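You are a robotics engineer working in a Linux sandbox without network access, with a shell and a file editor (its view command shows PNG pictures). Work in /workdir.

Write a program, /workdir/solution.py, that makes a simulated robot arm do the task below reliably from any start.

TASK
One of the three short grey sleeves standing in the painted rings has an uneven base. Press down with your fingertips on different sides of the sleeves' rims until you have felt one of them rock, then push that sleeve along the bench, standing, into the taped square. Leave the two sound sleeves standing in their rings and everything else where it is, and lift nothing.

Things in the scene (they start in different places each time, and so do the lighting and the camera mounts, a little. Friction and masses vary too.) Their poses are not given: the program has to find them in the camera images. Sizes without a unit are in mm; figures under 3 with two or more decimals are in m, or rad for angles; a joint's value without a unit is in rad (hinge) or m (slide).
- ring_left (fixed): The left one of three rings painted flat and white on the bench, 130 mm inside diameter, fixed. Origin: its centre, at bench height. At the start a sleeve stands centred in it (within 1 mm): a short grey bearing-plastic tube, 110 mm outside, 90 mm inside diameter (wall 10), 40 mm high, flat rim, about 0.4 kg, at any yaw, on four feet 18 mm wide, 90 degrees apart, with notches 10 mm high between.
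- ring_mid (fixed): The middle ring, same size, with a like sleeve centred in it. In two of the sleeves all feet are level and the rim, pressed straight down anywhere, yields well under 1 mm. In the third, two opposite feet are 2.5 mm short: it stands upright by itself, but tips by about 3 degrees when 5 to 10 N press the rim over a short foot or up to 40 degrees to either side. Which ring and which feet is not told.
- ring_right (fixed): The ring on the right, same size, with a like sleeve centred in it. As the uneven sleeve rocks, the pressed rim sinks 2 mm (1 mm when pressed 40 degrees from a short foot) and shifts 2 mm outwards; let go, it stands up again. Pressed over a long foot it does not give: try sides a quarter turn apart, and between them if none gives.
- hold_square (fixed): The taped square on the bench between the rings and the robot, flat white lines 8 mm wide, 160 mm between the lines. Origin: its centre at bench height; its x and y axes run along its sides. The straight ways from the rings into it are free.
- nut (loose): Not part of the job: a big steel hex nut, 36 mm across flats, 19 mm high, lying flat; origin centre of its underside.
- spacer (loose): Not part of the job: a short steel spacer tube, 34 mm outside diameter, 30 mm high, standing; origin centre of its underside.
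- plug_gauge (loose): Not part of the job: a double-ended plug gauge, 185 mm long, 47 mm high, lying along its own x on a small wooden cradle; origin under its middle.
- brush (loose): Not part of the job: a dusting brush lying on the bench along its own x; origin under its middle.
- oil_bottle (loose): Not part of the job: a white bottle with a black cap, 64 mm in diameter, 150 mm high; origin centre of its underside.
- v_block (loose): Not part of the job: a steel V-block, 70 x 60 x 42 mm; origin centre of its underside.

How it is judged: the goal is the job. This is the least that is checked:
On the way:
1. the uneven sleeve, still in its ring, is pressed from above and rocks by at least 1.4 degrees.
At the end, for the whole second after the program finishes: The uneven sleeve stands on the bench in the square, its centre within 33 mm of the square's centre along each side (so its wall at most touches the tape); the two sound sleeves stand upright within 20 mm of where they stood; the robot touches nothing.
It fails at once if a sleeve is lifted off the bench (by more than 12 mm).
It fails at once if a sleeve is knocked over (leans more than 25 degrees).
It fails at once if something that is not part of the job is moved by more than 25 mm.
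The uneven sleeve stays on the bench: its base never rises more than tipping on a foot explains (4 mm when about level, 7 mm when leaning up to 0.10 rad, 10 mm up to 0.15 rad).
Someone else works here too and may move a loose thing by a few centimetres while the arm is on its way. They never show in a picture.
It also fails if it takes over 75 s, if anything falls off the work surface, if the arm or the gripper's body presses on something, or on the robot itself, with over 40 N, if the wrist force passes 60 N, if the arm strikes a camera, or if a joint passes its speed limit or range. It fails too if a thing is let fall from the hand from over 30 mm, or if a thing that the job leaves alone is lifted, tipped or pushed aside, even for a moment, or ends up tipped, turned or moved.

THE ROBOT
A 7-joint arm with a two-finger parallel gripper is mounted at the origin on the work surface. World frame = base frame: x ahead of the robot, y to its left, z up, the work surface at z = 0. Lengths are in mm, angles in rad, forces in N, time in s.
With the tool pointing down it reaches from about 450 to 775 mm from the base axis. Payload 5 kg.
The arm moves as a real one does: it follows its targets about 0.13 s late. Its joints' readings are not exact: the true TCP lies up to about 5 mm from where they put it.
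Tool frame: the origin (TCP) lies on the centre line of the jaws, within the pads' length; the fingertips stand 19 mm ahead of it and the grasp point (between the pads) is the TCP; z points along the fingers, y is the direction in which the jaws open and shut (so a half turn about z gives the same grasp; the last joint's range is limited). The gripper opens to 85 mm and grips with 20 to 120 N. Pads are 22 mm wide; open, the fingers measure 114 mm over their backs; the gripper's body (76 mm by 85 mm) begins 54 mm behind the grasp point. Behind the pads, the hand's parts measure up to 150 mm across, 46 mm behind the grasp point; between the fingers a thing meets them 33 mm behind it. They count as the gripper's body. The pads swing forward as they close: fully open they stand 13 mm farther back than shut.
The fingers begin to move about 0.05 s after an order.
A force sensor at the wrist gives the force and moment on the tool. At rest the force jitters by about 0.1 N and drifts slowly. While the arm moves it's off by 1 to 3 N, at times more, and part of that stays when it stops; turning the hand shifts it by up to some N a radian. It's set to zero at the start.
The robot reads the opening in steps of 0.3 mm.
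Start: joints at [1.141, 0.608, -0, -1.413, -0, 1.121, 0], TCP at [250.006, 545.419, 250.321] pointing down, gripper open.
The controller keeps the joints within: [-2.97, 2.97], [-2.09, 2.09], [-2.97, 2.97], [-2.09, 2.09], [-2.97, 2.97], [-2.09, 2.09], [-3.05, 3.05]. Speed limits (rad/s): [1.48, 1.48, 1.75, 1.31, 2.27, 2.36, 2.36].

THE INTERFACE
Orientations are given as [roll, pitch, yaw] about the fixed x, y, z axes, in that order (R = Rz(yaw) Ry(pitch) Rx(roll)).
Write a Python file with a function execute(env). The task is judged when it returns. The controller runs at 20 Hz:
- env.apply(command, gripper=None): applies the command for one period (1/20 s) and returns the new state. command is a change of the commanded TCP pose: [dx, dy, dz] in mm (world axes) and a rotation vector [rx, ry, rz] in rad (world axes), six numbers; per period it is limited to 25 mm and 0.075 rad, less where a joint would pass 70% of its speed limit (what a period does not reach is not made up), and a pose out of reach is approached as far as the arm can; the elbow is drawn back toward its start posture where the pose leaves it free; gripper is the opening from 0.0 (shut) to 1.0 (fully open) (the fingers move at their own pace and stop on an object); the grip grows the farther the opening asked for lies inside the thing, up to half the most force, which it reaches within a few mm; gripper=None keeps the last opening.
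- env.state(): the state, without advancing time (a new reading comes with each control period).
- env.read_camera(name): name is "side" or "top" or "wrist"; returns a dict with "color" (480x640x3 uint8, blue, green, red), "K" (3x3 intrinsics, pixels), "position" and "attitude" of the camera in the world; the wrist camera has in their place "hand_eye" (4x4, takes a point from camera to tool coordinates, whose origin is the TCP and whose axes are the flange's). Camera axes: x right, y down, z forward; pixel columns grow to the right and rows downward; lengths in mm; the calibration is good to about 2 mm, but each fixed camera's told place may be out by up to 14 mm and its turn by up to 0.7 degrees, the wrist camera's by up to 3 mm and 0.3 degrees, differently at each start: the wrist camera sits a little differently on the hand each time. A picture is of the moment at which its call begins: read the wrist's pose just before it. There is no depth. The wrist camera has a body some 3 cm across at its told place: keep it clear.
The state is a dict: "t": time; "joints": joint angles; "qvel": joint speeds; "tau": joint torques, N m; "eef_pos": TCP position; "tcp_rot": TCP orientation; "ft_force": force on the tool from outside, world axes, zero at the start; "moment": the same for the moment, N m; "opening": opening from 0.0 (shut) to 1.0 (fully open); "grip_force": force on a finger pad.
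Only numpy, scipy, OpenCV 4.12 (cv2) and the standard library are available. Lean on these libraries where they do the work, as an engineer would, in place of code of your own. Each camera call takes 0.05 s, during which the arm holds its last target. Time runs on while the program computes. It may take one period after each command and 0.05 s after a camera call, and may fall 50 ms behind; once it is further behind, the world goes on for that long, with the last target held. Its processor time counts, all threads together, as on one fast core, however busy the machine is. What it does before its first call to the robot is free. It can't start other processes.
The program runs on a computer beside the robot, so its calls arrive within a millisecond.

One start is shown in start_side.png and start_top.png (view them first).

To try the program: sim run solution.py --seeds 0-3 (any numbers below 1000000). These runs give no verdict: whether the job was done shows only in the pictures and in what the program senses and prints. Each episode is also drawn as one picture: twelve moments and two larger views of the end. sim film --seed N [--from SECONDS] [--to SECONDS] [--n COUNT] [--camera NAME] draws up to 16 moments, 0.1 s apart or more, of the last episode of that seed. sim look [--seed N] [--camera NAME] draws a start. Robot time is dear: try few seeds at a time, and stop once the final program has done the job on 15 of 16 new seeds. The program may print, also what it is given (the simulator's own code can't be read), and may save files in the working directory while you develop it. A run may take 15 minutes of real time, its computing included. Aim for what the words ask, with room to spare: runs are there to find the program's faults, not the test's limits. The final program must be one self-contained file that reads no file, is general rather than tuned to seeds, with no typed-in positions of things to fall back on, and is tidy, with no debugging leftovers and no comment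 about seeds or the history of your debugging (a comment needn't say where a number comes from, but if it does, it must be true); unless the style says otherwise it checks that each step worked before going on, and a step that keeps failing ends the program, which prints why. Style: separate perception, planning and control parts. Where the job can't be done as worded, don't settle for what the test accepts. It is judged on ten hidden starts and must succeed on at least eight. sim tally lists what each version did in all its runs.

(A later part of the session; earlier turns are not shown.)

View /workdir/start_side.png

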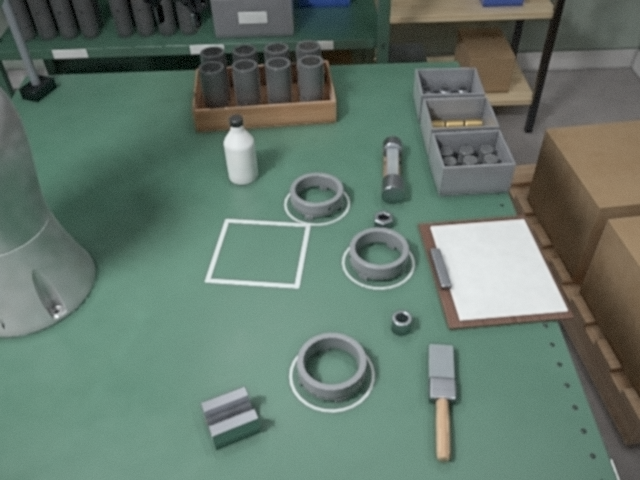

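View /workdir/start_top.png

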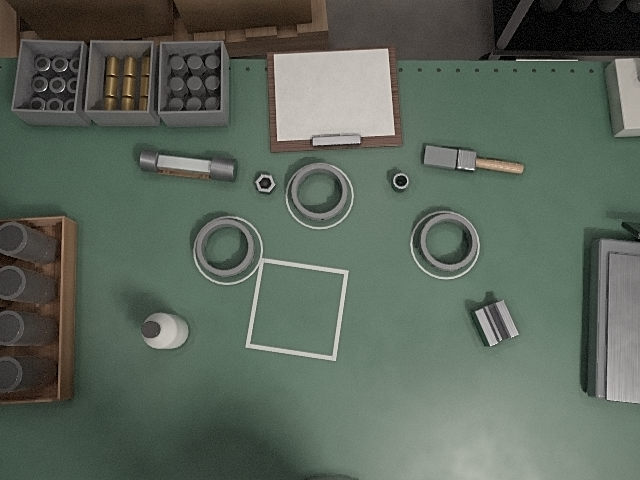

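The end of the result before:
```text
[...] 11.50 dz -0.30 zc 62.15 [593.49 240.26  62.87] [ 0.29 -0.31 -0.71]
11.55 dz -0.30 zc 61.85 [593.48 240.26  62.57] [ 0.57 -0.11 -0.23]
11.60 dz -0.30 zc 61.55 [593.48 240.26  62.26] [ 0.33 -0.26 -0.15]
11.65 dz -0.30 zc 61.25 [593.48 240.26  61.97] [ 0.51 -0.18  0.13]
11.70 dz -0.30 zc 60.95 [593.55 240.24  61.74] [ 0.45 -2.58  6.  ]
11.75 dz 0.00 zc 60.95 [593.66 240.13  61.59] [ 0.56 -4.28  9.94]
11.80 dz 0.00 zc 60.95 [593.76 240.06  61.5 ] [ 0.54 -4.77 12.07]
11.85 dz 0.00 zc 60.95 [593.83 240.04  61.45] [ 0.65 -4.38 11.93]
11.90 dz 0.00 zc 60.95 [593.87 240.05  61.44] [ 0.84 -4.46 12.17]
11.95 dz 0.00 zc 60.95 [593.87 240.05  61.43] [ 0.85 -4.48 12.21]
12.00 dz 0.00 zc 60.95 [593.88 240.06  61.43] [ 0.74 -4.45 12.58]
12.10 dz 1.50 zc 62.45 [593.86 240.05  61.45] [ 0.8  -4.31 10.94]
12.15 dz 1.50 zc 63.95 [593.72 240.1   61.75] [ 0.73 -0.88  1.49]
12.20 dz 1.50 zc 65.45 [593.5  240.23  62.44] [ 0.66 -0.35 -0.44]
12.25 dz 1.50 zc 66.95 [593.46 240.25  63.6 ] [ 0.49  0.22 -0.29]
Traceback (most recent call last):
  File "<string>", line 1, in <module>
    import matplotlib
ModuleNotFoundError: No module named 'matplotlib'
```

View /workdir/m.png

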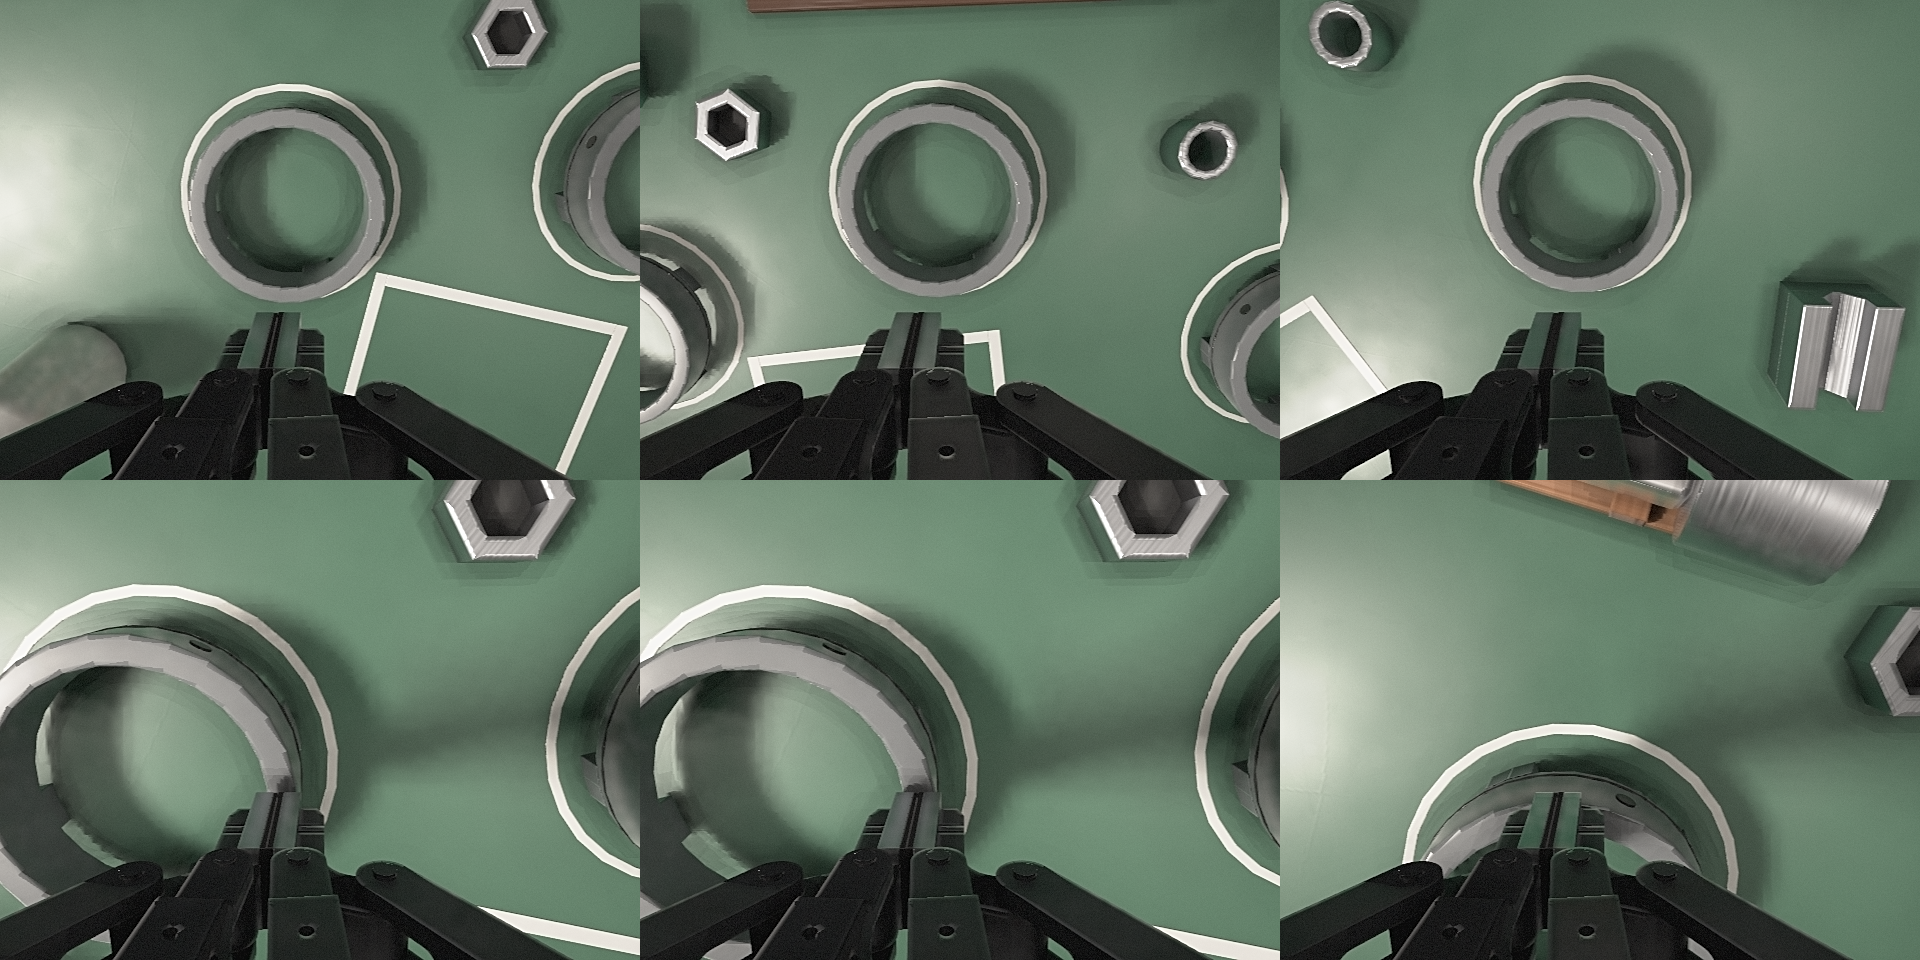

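```bash
cd /workdir; cat > solution.py <<'E'
"""Find the sleeve that rocks by pressing on the rims, then push it into the taped square.

Parts: perception (pictures and force traces -> measurements), planning (measurements ->
poses and decisions), control (poses -> arm commands), and the job that ties them together.
Units are mm, rad, N and s. The tool always points down, so a pose is a position and a yaw.
"""
from collections import namedtuple
from dataclasses import dataclass, field

import cv2
import numpy as np
from scipy.optimize import least_squares
from scipy.spatial.transform import Rotation

# Scene
SLEEVE_R, BORE_R, SLEEVE_H = 55.0, 45.0, 40.0
RING_R = 67.0                 # middle of the painted line
SQUARE_HALF, TAPE_W = 84.0, 8.0   # from the centre to the middle of the tape; tape width

# Robot
PERIOD = 0.05
TIP_AHEAD = 19.0              # shut fingertips ahead of the TCP
PAD_HALF_W = 11.0
FINGER_T = 15.0               # one finger, from its pad to its back
FULL_OPENING = 85.0
REACH = (435.0, 775.0)
TIME_LIMIT = 75.0

# Pressing
PRESS_R = (SLEEVE_R + BORE_R) / 2
TOUCH_N, FIRM_N = 0.8, 9.0
SUSPECT_GIVE, ROCK_GIVE = 0.65, 1.3   # travel from first touch to firm, mm
ROCK_DEPTH = 0.8              # a rocked side ends this far below the sleeve's firmest side

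# Pushing
PUSH_GAP = 56.0               # the two fingers form a fork that keeps the sleeve centred
PUSH_TIP_Z = 16.0             # low on the wall, but above the notches
PUSH_TIP_RETREAT = 4.0        # the tips stand about this much farther back at PUSH_GAP
PUSH_OFFSET = np.sqrt(SLEEVE_R**2 - (PUSH_GAP / 2)**2) + PAD_HALF_W
PUSH_RUN_UP = 10.0
GOAL_TOLERANCE = 15.0

VIEW_Z = 195.0                # TCP height for looking and travelling; the tips clear the bottle


class StepFailed(Exception):
    """A step did not work; the message says why."""


def unit(angle):
    return np.array([np.cos(angle), np.sin(angle)])


def bearing(vector):
    return float(np.arctan2(vector[1], vector[0]))


def wrap(angle):
    return (angle + np.pi) % (2 * np.pi) - np.pi


# ---------------------------------------------------------------------------- perception

Picture = namedtuple("Picture", "color K rotation position")
Square = namedtuple("Square", "centre yaw")
Press = namedtuple("Press", "touch_z firm_z give")


def fixed_picture(frame):
    rotation = Rotation.from_euler("xyz", frame["attitude"]).as_matrix()
    return Picture(frame["color"], np.array(frame["K"]), rotation, np.array(frame["position"]))


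def wrist_picture(frame, state):
    tool = Rotation.from_euler("xyz", state["tcp_rot"]).as_matrix()
    hand_eye = np.array(frame["hand_eye"])
    return Picture(frame["color"], np.array(frame["K"]), tool @ hand_eye[:3, :3],
                   state["eef_pos"] + tool @ hand_eye[:3, 3])


class PlanView:
    """A picture redrawn on a level plane at height z: columns run along x, rows along y."""

    def __init__(self, picture, centre, half_size, res, z=0.0):
        self.res = res
        self.origin = np.asarray(centre, float) - half_size
        size = np.broadcast_to(np.asarray(half_size) * 2 / res + 1, 2).astype(int)
        plane = np.array([[res, 0, self.origin[0]], [0, res, self.origin[1]], [0, 0, z]])
        plane[:, 2] -= picture.position
        self.color = cv2.warpPerspective(
            picture.color, picture.K @ picture.rotation.T @ plane, tuple(size),
            flags=cv2.INTER_LINEAR | cv2.WARP_INVERSE_MAP, borderMode=cv2.BORDER_REPLICATE)

    def world(self, pixel):
        return self.origin + np.asarray(pixel) * self.res

    def pixel(self, point):
        return (np.asarray(point) - self.origin) / self.res

    def grid(self, half_size):
        """x and y offsets of the cells of a centred square kernel."""
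        steps = np.arange(-int(half_size / self.res), int(half_size / self.res) + 1)
        return np.meshgrid(*[(steps * self.res).astype(np.float32)] * 2)

    def disc(self, diameter):
        return cv2.getStructuringElement(cv2.MORPH_ELLIPSE, (int(diameter / self.res) | 1,) * 2)

    def distance_from(self, point):
        rows, columns = np.indices(self.color.shape[:2])
        u, v = self.pixel(point)
        return np.hypot(columns - u, rows - v) * self.res

    def sample(self, image, points):
        pixels = self.pixel(points).astype(np.float32)
        return cv2.remap(image, pixels[..., 0], pixels[..., 1], cv2.INTER_LINEAR,
                         borderMode=cv2.BORDER_REPLICATE)


def white_lines(view):
    """0..1: how clearly each cell lies on a thin line that is whiter than its surroundings."""
    whiteness = cv2.GaussianBlur(view.color.min(axis=2), (3, 3), 0.6)
    ridge = cv2.morphologyEx(whiteness, cv2.MORPH_TOPHAT, view.disc(2 * TAPE_W + 2))
    return np.clip(ridge.astype(np.float32) / 35, 0, 1)


def line_response(lines, distance, clear_at):
    """Mean line strength on an outline minus that beside it, for every place of the outline."""
    on = np.exp(-distance**2 / 8)
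    beside = sum(np.exp(-(distance - offset)**2 / 8) for offset in clear_at)
    return cv2.filter2D(lines, -1, on / on.sum() - beside / beside.sum(),
                        borderType=cv2.BORDER_CONSTANT)


def find_rings(view):
    """Centres of the three painted rings."""
    x, y = view.grid(RING_R + 14)
    response = line_response(white_lines(view), np.hypot(x, y) - RING_R, clear_at=[8])
    centres = []
    for _ in range(3):
        _, score, _, pixel = cv2.minMaxLoc(response)
        if score < 0.3:
            raise StepFailed("fewer than three painted rings can be seen")
        centres.append(view.world(pixel))
        cv2.circle(response, pixel, int(2 * SLEEVE_R / view.res), 0, -1)
    return centres


def find_square(view, yaws):
    """The taped square, trying each of the given yaws."""
    lines = white_lines(view)
    x, y = view.grid((SQUARE_HALF + 14) * np.sqrt(2))
    matches = []
    for yaw in yaws:
        c, s = unit(yaw).astype(np.float32)
        distance = np.maximum(abs(c * x + s * y), abs(c * y - s * x)) - SQUARE_HALF
        response = line_response(lines, distance, clear_at=[-10, 10])
        _, score, _, pixel = cv2.minMaxLoc(response)
        matches.append((score, Square(view.world(pixel), yaw)))
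    score, square = max(matches, key=lambda match: match[0])
    if score < 0.3:
        raise StepFailed("the taped square cannot be seen")
    return square


def find_rim(picture, near, search):
    """Centre of the sleeve's rim that lies within about `search` of `near`."""
    view = PlanView(picture, near, search + SLEEVE_R + 8, 1.0, z=SLEEVE_H)
    color = cv2.GaussianBlur(view.color.astype(np.float32), (0, 0), 0.7)

    # Coarse: the place around which most edges run along the rim's two circles.
    gx, gy = (cv2.Sobel(color, -1, dx, 1 - dx, scale=1 / 8) for dx in (1, 0))
    energy = (gx * gx + gy * gy).sum(axis=2) + 30
    x, y = view.grid(SLEEVE_R + 5)
    radius, angle = np.hypot(x, y), np.arctan2(y, x)
    band = np.exp(-(radius - SLEEVE_R)**2 / 4) + np.exp(-(radius - BORE_R)**2 / 4)
    votes = (cv2.filter2D((gx * gx - gy * gy).sum(axis=2) / energy, -1, band * np.cos(2 * angle))
             + cv2.filter2D((2 * gx * gy).sum(axis=2) / energy, -1, band * np.sin(2 * angle)))
    in_range = (view.distance_from(near) <= search).astype(np.uint8)
    coarse = view.world(cv2.minMaxLoc(votes, in_range)[3])

    # Fine: the strongest edge near each circle along rays, fitted for centre and scale.
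    rays = unit(np.linspace(0, 2 * np.pi, 72, endpoint=False)).T
    offsets = np.arange(-4, 4.1, 0.5)
    edges, radii = [], []
    for r in (BORE_R, SLEEVE_R):
        profile = view.sample(color, coarse + rays[:, None] * (r + offsets)[None, :, None])
        best = np.linalg.norm(np.gradient(profile, axis=1), axis=2).argmax(axis=1)
        edges.append(coarse + rays * (r + offsets[best])[:, None])
        radii.append(np.full(len(rays), r))
    edges, radii = np.vstack(edges), np.concatenate(radii)
    fit = least_squares(lambda p: np.linalg.norm(edges - p[:2], axis=1) - p[2] * radii,
                        [*coarse, 1.0], loss="cauchy", f_scale=0.7)
    scale = fit.x[2]
    if np.mean(abs(fit.fun) < 1.2) < 0.55 or abs(scale - 1) > 0.06:
        raise StepFailed(f"no sleeve's rim can be seen near {np.round(near)}")

    # A scale other than 1 is an error in the camera's height; take its parallax out.
    return picture.position[:2] + (fit.x[:2] - picture.position[:2]) / scale


def find_clutter(view, sleeves, min_width):
    """Mask of things other than sleeves, at least `min_width` wide, less green than the bench."""
    color = cv2.GaussianBlur(view.color.astype(np.float32), (0, 0), 1.5 / view.res + 0.4)
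    green = (color[..., 1] - (color[..., 0] + color[..., 2]) / 2) / (color[..., 1] + 10)
    green = np.clip(green * 600, 0, 255).astype(np.uint8)
    bench = cv2.morphologyEx(green, cv2.MORPH_CLOSE, np.ones((int(100 / view.res) | 1,) * 2))
    mask = ((green < 0.5 * bench) & (bench > 25)).astype(np.uint8)
    for centre in sleeves:
        mask[view.distance_from(centre) < RING_R + 5] = 0
    return cv2.morphologyEx(mask, cv2.MORPH_OPEN, view.disc(min_width))


class Clearance:
    """Distance from points on the bench to the nearest clutter."""

    def __init__(self, view, sleeves, min_width):
        self.view = view
        free = 1 - find_clutter(view, sleeves, min_width)
        self.distance = np.minimum(cv2.distanceTransform(free, cv2.DIST_L2, 5) * view.res, 1000)

    def __call__(self, points):
        return float(self.view.sample(self.distance, np.reshape(points, (1, -1, 2))).min())


def read_press(heights, forces):
    """Where a press first touched and where it was firm, from a trace that ends firm."""
    def height_at(level):
        i = np.flatnonzero(forces < level)[-1]
        return float(np.interp(level, forces[i:i + 2], heights[i:i + 2]))

    touch_z, firm_z = height_at(TOUCH_N), height_at(FIRM_N)
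    return Press(touch_z, firm_z, touch_z - firm_z)


# ------------------------------------------------------------------------------ planning

Push = namedtuple("Push", "start end yaw")

# Opposite sides of a rim behave alike, so sides are named by an angle modulo a half turn.
QUARTER_SIDES = np.radians([0, 90])
BETWEEN_SIDES = np.radians([45, 135])


@dataclass
class Sleeve:
    name: str
    ring: np.ndarray                  # as the top camera puts it
    centre: np.ndarray = None         # as the wrist camera puts it
    presses: list = field(default_factory=list)

    @property
    def yaw(self):
        """One hand yaw for all presses on this sleeve, so that their heights compare."""
        return bearing(self.ring)

    @property
    def level(self):
        """TCP height at which the shut fingertips are firm on the upright rim."""
        return max(press.firm_z for press in self.presses)

    def is_suspect(self):
        return any(press.give > SUSPECT_GIVE or self.level - press.firm_z > ROCK_DEPTH
                   for press in self.presses)

    def has_rocked(self):
        """One side gave way under the fingertips and ended lower than another side."""
        return any(press.give > ROCK_GIVE and self.level - press.firm_z > ROCK_DEPTH
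                   for press in self.presses)


def reachable(point):
    return REACH[0] <= np.linalg.norm(point) <= REACH[1]


def view_point(target, yaw):
    """Where the TCP goes so that the wrist camera sees `target` beyond the fingers."""
    point = target - 28 * unit(yaw)
    distance = np.linalg.norm(point)
    return point * np.clip(distance, REACH[0] + 15, REACH[1] - 30) / distance


def press_point(sleeve, side, clearance):
    """Of the two opposite rim points for this side, the one with more room for the hand."""
    points = [sleeve.centre + sign * PRESS_R * unit(sleeve.yaw + side) for sign in (1, -1)]
    points = [point for point in points if reachable(point)]
    if not points:
        raise StepFailed(f"the rim of the {sleeve.name} sleeve is out of reach")
    return max(points, key=clearance)


def plan_push(centre, goal, clearance):
    """A straight push from behind; the fork comes in askew if that gives the fingers room."""
    for skew in np.radians([0, 10, -10, 20, -20]):
        yaw = bearing(centre - goal) + skew
        back, across = unit(yaw), unit(yaw + np.pi / 2)
        start = centre + (PUSH_OFFSET + PUSH_RUN_UP) * back
        end = goal + PUSH_OFFSET * back
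        fingers = [start + sign * (PUSH_GAP + FINGER_T) / 2 * across for sign in (1, -1)]
        if reachable(start) and reachable(end) and clearance(fingers) > PAD_HALF_W + 5:
            return Push(start, end, yaw)
    raise StepFailed("there is no room within reach for the fingers behind the sleeve")


def offset_in_square(point, square):
    return np.array([unit(square.yaw), unit(square.yaw + np.pi / 2)]) @ (point - square.centre)


# ------------------------------------------------------------------------------- control

class Arm:
    """Moves the downward tool along straight lines and keeps track of the commanded pose."""

    def __init__(self, env):
        self.env = env
        self.state = env.state()
        self.target = np.array(self.state["eef_pos"], float)
        self.yaw = float(self.state["tcp_rot"][2])
        self.gap = 0.0

    @property
    def position(self):
        return np.array(self.state["eef_pos"])

    @property
    def force(self):
        return np.array(self.state["ft_force"])

    def step(self, shift=(0.0, 0.0, 0.0), turn=0.0):
        self.state = self.env.apply([*shift, 0.0, 0.0, turn], gripper=self.gap / FULL_OPENING)
        self.target += shift
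        self.yaw += turn

    def hold(self, seconds):
        """Keep still; returns the mean force meanwhile."""
        forces = []
        for _ in range(round(seconds / PERIOD)):
            self.step()
            forces.append(self.force)
        return np.mean(forces, axis=0)

    def glide(self, goal, yaw=None, speed=200.0, max_force=20.0):
        """One smooth straight move at the given mean speed, given up on meeting resistance."""
        shift = np.asarray(goal) - self.target
        turn = 0.0 if yaw is None else wrap(yaw) - self.yaw
        distance = np.linalg.norm(shift)
        duration = max(distance / speed, abs(turn) / 0.8, np.sqrt(distance / 250), PERIOD)
        phase = np.linspace(0, np.pi, int(np.ceil(duration / PERIOD)) + 1)
        unloaded = self.force
        for share in -np.diff(np.cos(phase)) / 2:
            self.step(shift * share, turn * share)
            if np.linalg.norm(self.force - unloaded) > max_force:
                met = self.position
                self.step(met - self.target - 2 * shift / max(distance, 1.0))
                raise StepFailed(f"the hand met something at {np.round(met)}")

    def move(self, goal, yaw=None, **limits):
        """Glide, come to rest and check the arrival, making up for any motion that was lost."""
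        for _ in range(3):
            self.glide(goal, yaw, **limits)
            self.hold(0.3)
            if np.linalg.norm(self.position - goal) < 1.5:
                return
            self.hold(0.3)
            self.target, self.yaw = self.position, float(self.state["tcp_rot"][2])
        raise StepFailed(f"the arm does not reach {np.round(goal)}")

    def rise(self, z):
        if self.target[2] < z:
            self.glide([*self.target[:2], z], max_force=np.inf)

    def travel(self, point, yaw):
        """Up, then over everything to the viewing height above `point`."""
        self.rise(VIEW_Z - 15)
        self.move([*point, VIEW_Z], yaw, speed=230.0)

    def look(self):
        self.hold(0.1)
        state = self.env.state()
        return wrist_picture(self.env.read_camera("wrist"), state)

    def sink(self, speed, until_force, lowest):
        """Go down steadily until the force is felt; returns the heights and forces on the way."""
        unloaded = self.hold(0.2)[2]
        heights, forces = [self.position[2]], [0.0]
        while forces[-1] < until_force:
            if self.target[2] < lowest:
                raise StepFailed(f"no rim was felt at {np.round(self.position[:2])}")
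            self.step([0.0, 0.0, -speed * PERIOD])
            heights.append(self.position[2])
            forces.append(self.force[2] - unloaded)
        return np.array(heights), np.array(forces)

    def feel_height(self, lowest):
        """TCP height at which the fingertips meet what is below them."""
        heights, _ = self.sink(6.0, 1.8, lowest)
        self.step([0.0, 0.0, heights[-1] - self.target[2] + 0.5])
        return heights[-1]

    def press(self, lowest):
        """Press slowly until firm, and let go."""
        trace = self.sink(2.4, FIRM_N, lowest)
        self.rise(trace[0][0] + 5)
        return read_press(*trace)


# ------------------------------------------------------------------------------- the job

def retry(action, arm, tries=2):
    """Repeat a step that failed; the last failure stands."""
    for remaining in reversed(range(tries)):
        try:
            return action()
        except StepFailed as failure:
            if not remaining:
                raise
            print(f"trying again: {failure}")
            arm.hold(0.2)


class Job:
    def __init__(self, env):
        self.env = env
        self.arm = Arm(env)
        self.sleeves = []
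        self.square = None
        self.hand_room = None
        self.rim_level = None         # TCP height of the last rim that was felt

    def run(self):
        retry(self.survey, self.arm)
        sleeve = self.find_uneven_sleeve()
        print(f"the {sleeve.name} sleeve rocks")
        self.deliver(sleeve)

    def check_time(self, needed):
        if self.arm.state["t"] + needed > TIME_LIMIT:
            raise StepFailed("there is no time left")

    def survey(self):
        """Rings, square and bulky things, from the top camera."""
        picture = fixed_picture(self.env.read_camera("top"))
        view = PlanView(picture, [REACH[1] - 240, 0], np.array([300, 480]), 2.5)
        rings = sorted(find_rings(view), key=lambda centre: -centre[1])
        self.sleeves = [Sleeve(*pair) for pair in zip(("left", "middle", "right"), rings)]
        rough = find_square(view, np.radians(np.arange(-45, 45, 5)))
        close_up = PlanView(picture, rough.centre, 140, 2.0)
        self.square = find_square(close_up, rough.yaw + np.radians(np.arange(-3, 4)))
        self.hand_room = Clearance(view, rings, min_width=45)

    def find_uneven_sleeve(self):
        """Sides a quarter turn apart on each sleeve; between them on doubt, or if none gives."""
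        for sleeve in self.sleeves:
            self.test(sleeve, QUARTER_SIDES)
            if sleeve.is_suspect():
                self.press_sides(sleeve, BETWEEN_SIDES)
            if sleeve.has_rocked():
                return sleeve
        for sleeve in reversed(self.sleeves):
            self.test(sleeve, BETWEEN_SIDES)
            if sleeve.has_rocked():
                return sleeve
        raise StepFailed("none of the sleeves was felt to rock")

    def locate(self, sleeve, near, yaw, search):
        """Measure the sleeve's place with the wrist camera; returns the picture."""
        def attempt():
            picture = self.arm.look()
            sleeve.centre = find_rim(picture, near, search)
            return picture

        self.arm.travel(view_point(near, yaw), yaw)
        return retry(attempt, self.arm)

    def top_camera_error(self):
        """What to add to a place from the top camera to get it as the wrist camera sees it."""
        errors = [s.centre - s.ring for s in self.sleeves if s.centre is not None]
        return np.mean(errors, axis=0) if errors else np.zeros(2)

    def test(self, sleeve, sides):
        self.check_time(20)
        self.locate(sleeve, sleeve.ring + self.top_camera_error(), sleeve.yaw, search=45)
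        self.press_sides(sleeve, sides)

    def press_sides(self, sleeve, sides):
        for side in sides:
            if sleeve.has_rocked():
                return
            self.check_time(15)
            press = retry(lambda: self.press_side(sleeve, side), self.arm)
            sleeve.presses.append(press)
            self.rim_level = sleeve.level
            print(f"{sleeve.name} sleeve, side {np.degrees(side):3.0f} deg: "
                  f"gives {press.give:.2f} mm, firm at {press.firm_z:.2f} mm")

    def press_side(self, sleeve, side):
        arm, error = self.arm, self.top_camera_error()
        point = press_point(sleeve, side, lambda p: self.hand_room(p - error))
        if sleeve.presses:
            touch_z = max(press.touch_z for press in sleeve.presses)
            arm.rise(touch_z + 6)
            arm.glide([*point, touch_z + 6])
        else:
            expected, margin = ((SLEEVE_H + TIP_AHEAD, 10) if self.rim_level is None
                                else (self.rim_level, 5))
            arm.rise(expected + margin)
            arm.move([*point, expected + margin], max_force=10.0)
            touch_z = arm.feel_height(lowest=expected - margin - 2)
        arm.move([*point, touch_z + 1.5])
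        return arm.press(lowest=touch_z - 6)

    def deliver(self, sleeve):
        """Push, look, and push again until the sleeve stands well inside the square."""
        goal = self.square.centre + self.top_camera_error()
        picture = self.locate(sleeve, sleeve.centre, bearing(sleeve.centre - goal), search=25)
        for _ in range(3):
            self.check_time(11)
            view = PlanView(picture, sleeve.centre, 150, 1.5)
            push = plan_push(sleeve.centre, goal, Clearance(view, [sleeve.centre], min_width=5))
            self.push(push, sleeve.level)

            # Turned across the arm, the hand can look at the square without folding the arm up.
            yaw = bearing(goal) + np.copysign(np.pi / 2.5, push.yaw - bearing(goal))
            picture = self.locate(sleeve, goal, yaw, search=70)
            square = find_square(PlanView(picture, goal, 140, 2.0),
                                 self.square.yaw + np.radians(np.arange(-2, 3)))
            offset = offset_in_square(sleeve.centre, square)
            print(f"the sleeve stands {np.round(offset, 1)} mm from the square's centre")
            if abs(offset).max() <= GOAL_TOLERANCE:
                return
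            goal = square.centre
        raise StepFailed("the sleeve does not get to the middle of the square")

    def push(self, push, rim_level):
        arm = self.arm
        z = rim_level - SLEEVE_H + PUSH_TIP_Z - PUSH_TIP_RETREAT
        arm.gap = PUSH_GAP
        arm.glide([*push.start, VIEW_Z - 15], push.yaw)
        arm.move([*push.start, rim_level + 6], max_force=10.0)
        if abs(arm.state["opening"] * FULL_OPENING - PUSH_GAP) > 4:
            raise StepFailed("the fingers did not open")
        arm.move([*push.start, z], speed=35.0, max_force=5.0)
        arm.glide([*(push.start - (PUSH_RUN_UP + 3) * unit(push.yaw)), z], speed=25.0)
        arm.move([*push.end, z], speed=70.0)
        arm.glide([*(push.end + PUSH_RUN_UP * unit(push.yaw)), z])
        arm.rise(rim_level + 20)
        arm.gap = 0.0


def execute(env):
    job = Job(env)
    try:
        job.run()
        print("done")
    except StepFailed as failure:
        print(f"stopped: {failure}")
        job.arm.rise(VIEW_Z)
        job.arm.hold(0.3)
E
cat > off.py <<'E'
import pickle,glob,time,numpy as np,cv2
cv2.setNumThreads(1)
from solution import *
out=[]
def ov(v,m):
    a=v.color.copy();a[m>0,2]=255;return a
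for f in sorted(glob.glob('data/g_*')):
    d=pickle.load(open(f,'rb'))
    class E:
        def state(s):return d['s']
        def read_camera(s,n):return d[n]
    j=Job(E());t=time.process_time();j.survey();print(time.process_time()-t,[s.ring for s in j.sleeves],j.square)
    out.append(ov(j.hand_room.view,j.hand_room.distance==0))
log,pics=pickle.load(open(sorted(glob.glob('data/r_*'))[0],'rb'))
W=[(s,p) for n,s,p in pics if n=='wrist'];o2=[]
for k,c in zip((0,9,18),([560,220],[650,20],[554,-218])):
    p=wrist_picture(W[k][1],W[k][0]);t=time.process_time();r=find_rim(p,np.array(c),45);print(r,time.process_time()-t)
    v=PlanView(p,r,150,1.5);o2.append(cv2.resize(ov(v,find_clutter(v,[r],5)),(385,385)))
cv2.imwrite('m.png',np.hstack(out+o2))
E
python3 off.py
```

View /workdir/m.png

```text
0.12113854699999993 [array([540., 225.]), array([657.5,   7.5]), array([ 535., -265.])] Square(centre=array([455. ,  12.5]), yaw=np.float64(-0.03490658503988659))
0.11820528600000002 [array([530., 285.]), array([647.5,   7.5]), array([ 547.5, -220. ])] Square(centre=array([415.,  58.]), yaw=np.float64(-0.06981317007977318))
0.1025278890000001 [array([560., 220.]), array([650.,  20.]), array([ 552.5, -217.5])] Square(centre=array([457.5,  52.5]), yaw=np.float64(0.13962634015954636))
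[547.17634404 221.76268252] 0.015600175999999966
[640.2834704   21.74507448] 0.013114924000000139
[ 547.44709303 -216.12608824] 0.014731216000000158
```

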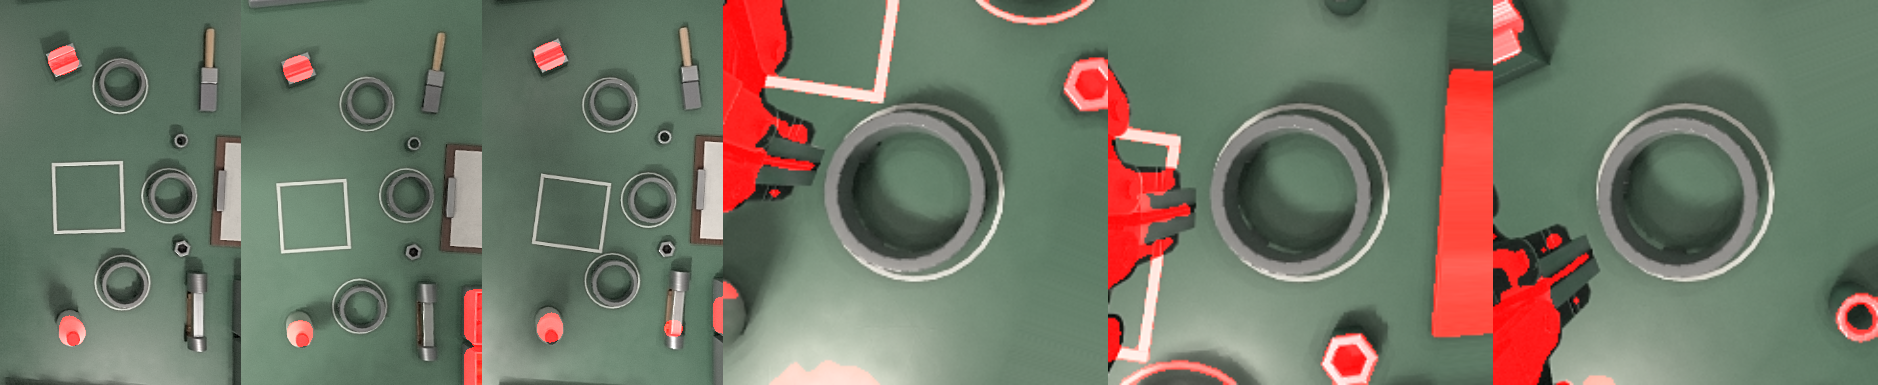

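```bash
cd /workdir; python3 - <<'E'
s=open('solution.py').read()
s=s.replace('''    return cv2.morphologyEx(mask, cv2.MORPH_OPEN, view.disc(min_width))
''','''    mask = cv2.morphologyEx(mask, cv2.MORPH_CLOSE, view.disc(24))
    mask = cv2.morphologyEx(mask, cv2.MORPH_OPEN, view.disc(min_width))

    # Glare is pale too, but unlike a thing it has no sharp outline.
    contrast = cv2.morphologyEx(color, cv2.MORPH_GRADIENT, view.disc(8)).max(axis=2)
    things = np.zeros_like(mask)
    for outline in cv2.findContours(mask, cv2.RETR_EXTERNAL, cv2.CHAIN_APPROX_NONE)[0]:
        if np.median(contrast[outline[:, 0, 1], outline[:, 0, 0]]) > 20:
            cv2.drawContours(things, [outline], 0, 1, cv2.FILLED)
    return things
''').replace('min_width=5)','min_width=18)').replace('min_width=45','min_width=42')
open('solution.py','w').write(s)
E
sed -i 's/\[r\],5)/[r],18)/' off.py; python3 off.py; cat solution.py rec.py > dev.py; sim run dev.py --seeds 0-2
```

View /workdir/m.png

```text
0.12228349700000019 [array([540., 225.]), array([657.5,   7.5]), array([ 535., -265.])] Square(centre=array([455. ,  12.5]), yaw=np.float64(-0.03490658503988659))
0.119141956 [array([530., 285.]), array([647.5,   7.5]), array([ 547.5, -220. ])] Square(centre=array([415.,  58.]), yaw=np.float64(-0.06981317007977318))
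0.10598436099999997 [array([560., 220.]), array([650.,  20.]), array([ 552.5, -217.5])] Square(centre=array([457.5,  52.5]), yaw=np.float64(0.13962634015954636))
[547.17634404 221.76268252] 0.015133006000000115
[640.2834704   21.74507448] 0.012724023999999945
[ 547.44709303 -216.12608824] 0.01275365500000003
seed 0: ran (22.37 s, 0.07 s of it while the program computed)
  peaks (forces smoothed over 0.04 s; joint_speed as a share of its limit): {'wrist_N': 15.3, 'joint_speed': 0.52}
  printed:
    left sleeve, side   0 deg: gives 0.15 mm, firm at 61.16 mm
    left sleeve, side  90 deg: gives 2.27 mm, firm at 59.33 mm
    the left sleeve rocks
    the sleeve stands [-6.   2.2] mm from the square's centre
    done
    data/r_1799222278426.pkl
seed 1: ran (35.48 s, 0.08 s of it while the program computed)
  peaks (forces smoothed over 0.04 s; joint_speed as a share of its limit): {'wrist_N': 13.12, 'joint_speed': 0.69}
  printed:
    left sleeve, side   0 deg: gives 0.12 mm, firm at 61.29 mm
    left sleeve, side  90 deg: gives 0.15 mm, firm at 61.59 mm
    middle sleeve, side   0 deg: gives 1.41 mm, firm at 60.28 mm
    middle sleeve, side  90 deg: gives 1.79 mm, firm at 60.22 mm
    middle sleeve, side  45 deg: gives 2.42 mm, firm at 59.36 mm
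    the middle sleeve rocks
    the sleeve stands [-2.2  0.4] mm from the square's centre
    done
    data/r_1799222288513.pkl
seed 2: ran (31.73 s, 0.08 s of it while the program computed)
  peaks (forces smoothed over 0.04 s; joint_speed as a share of its limit): {'wrist_N': 15.54, 'joint_speed': 0.68}
  printed:
    left sleeve, side   0 deg: gives 0.14 mm, firm at 61.11 mm
    left sleeve, side  90 deg: gives 0.17 mm, firm at 61.40 mm
    middle sleeve, side   0 deg: gives 2.33 mm, firm at 59.27 mm
    middle sleeve, side  90 deg: gives 0.16 mm, firm at 61.76 mm
    the middle sleeve rocks
    the sleeve stands [-3.1  0.1] mm from the square's centre
    done
    data/r_1799222286408.pkl
seed 0 drawn, picture: /workdir/pics/film_7_0.png
seed 1 drawn, picture: /workdir/pics/film_7_1.png
seed 2 drawn, picture: /workdir/pics/film_7_2.png
3 run
```

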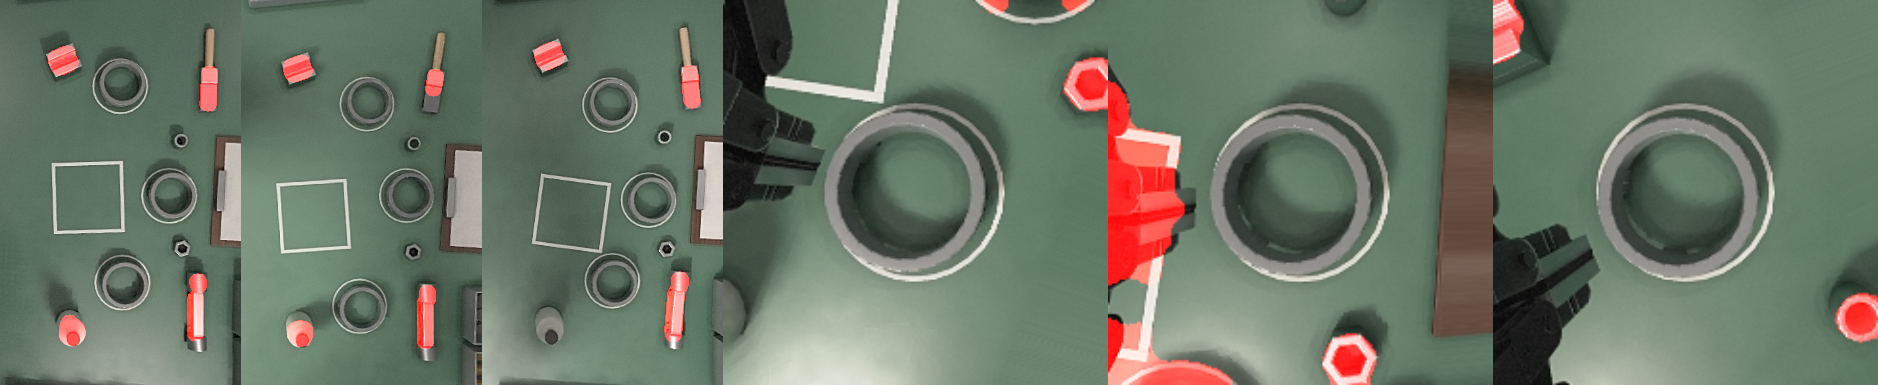

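View /workdir/pics/film_7_0.png

```bash
cd /workdir; cat > an2.py <<'E'
import pickle,sys,glob,numpy as np,cv2
n=int(sys.argv[1]);rows=[]
for f in sorted(glob.glob('data/r_*'))[-n:]:
    log,pics=pickle.load(open(f,'rb'))
    T=[p['color'] for n,s,p in pics if n=='top'];W=[p['color'] for n,s,p in pics if n=='wrist']
    rows.append(np.hstack([cv2.addWeighted(T[0],.5,T[-1],.5,0),W[-2],W[-1]]))
    F=np.array([s['ft_force'] for c,s in log]);P=np.array([s['eef_pos'] for c,s in log]);Q=np.array([s['joints'] for c,s in log])
    lo=P[:,2]<50
    print(f,'push F',np.abs(F[lo]).max(0).round(1),'zmin',P[:,2].min().round(1),'air F',np.abs(F[P[:,2]>75]).max(0).round(1),'q',np.abs(Q).max(0).round(2))
cv2.imwrite('m.png',np.vstack(rows))
E
python3 an2.py 3
```

View /workdir/m.png

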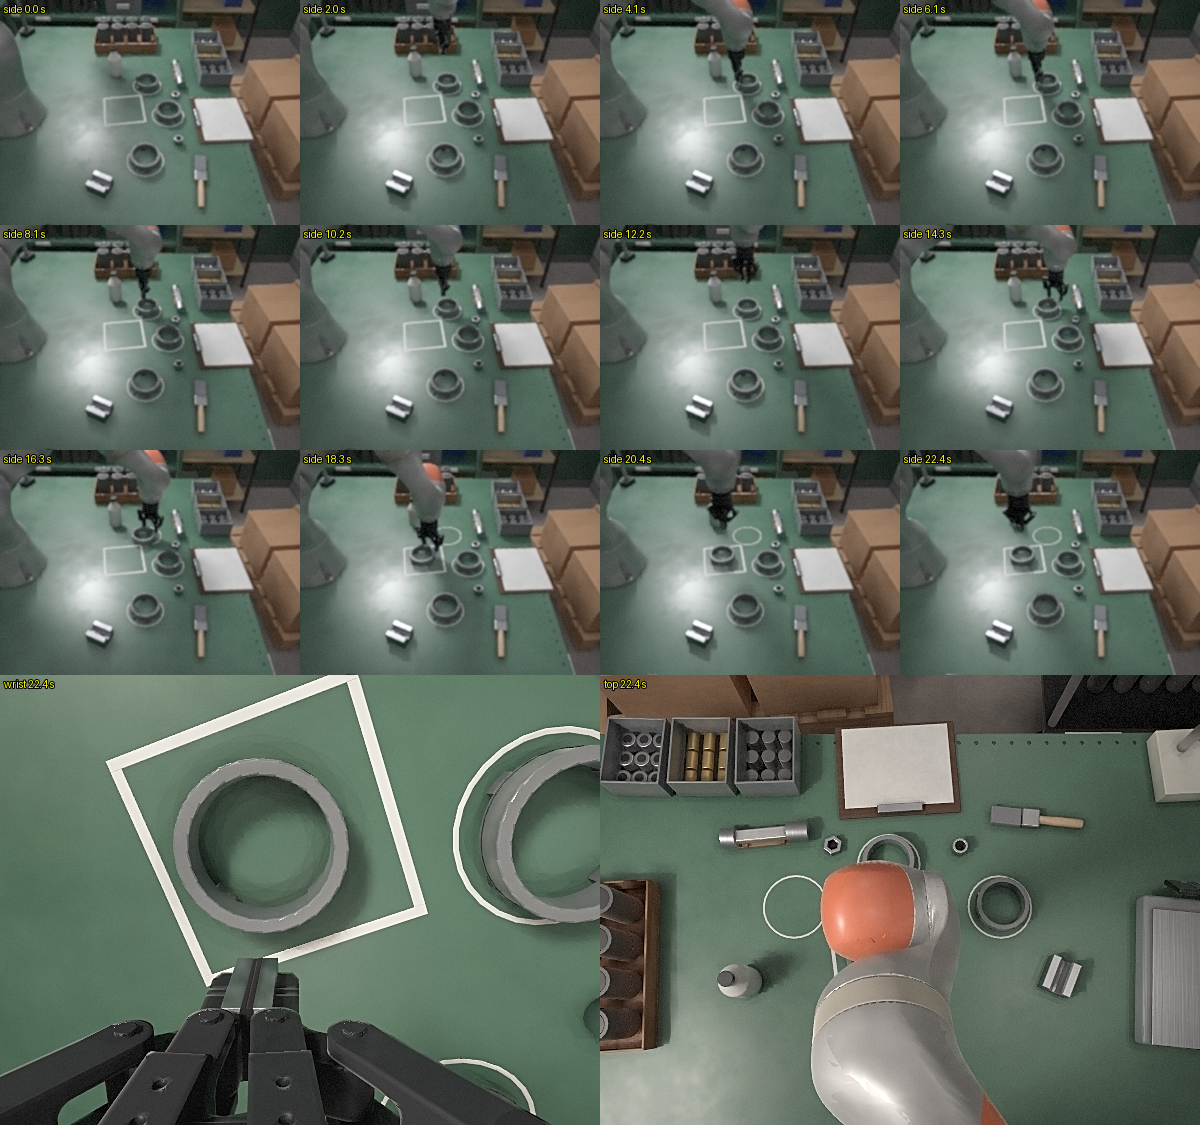

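```text
data/r_1799222278426.pkl push F [1.5 1.8 2.3] zmin 33.1 air F [2.3 2.5 2.7] q [1.14 1.   0.19 1.94 0.13 1.12 1.29]
data/r_1799222286408.pkl push F [1.5 1.3 2. ] zmin 33.7 air F [2.7 2.4 2.6] q [1.14 1.13 0.23 1.94 0.13 1.19 1.22]
data/r_1799222288513.pkl push F [1.6 0.9 2. ] zmin 32.2 air F [3.5 2.6 3. ] q [1.14 1.18 0.19 1.94 0.11 1.22 1.24]
```

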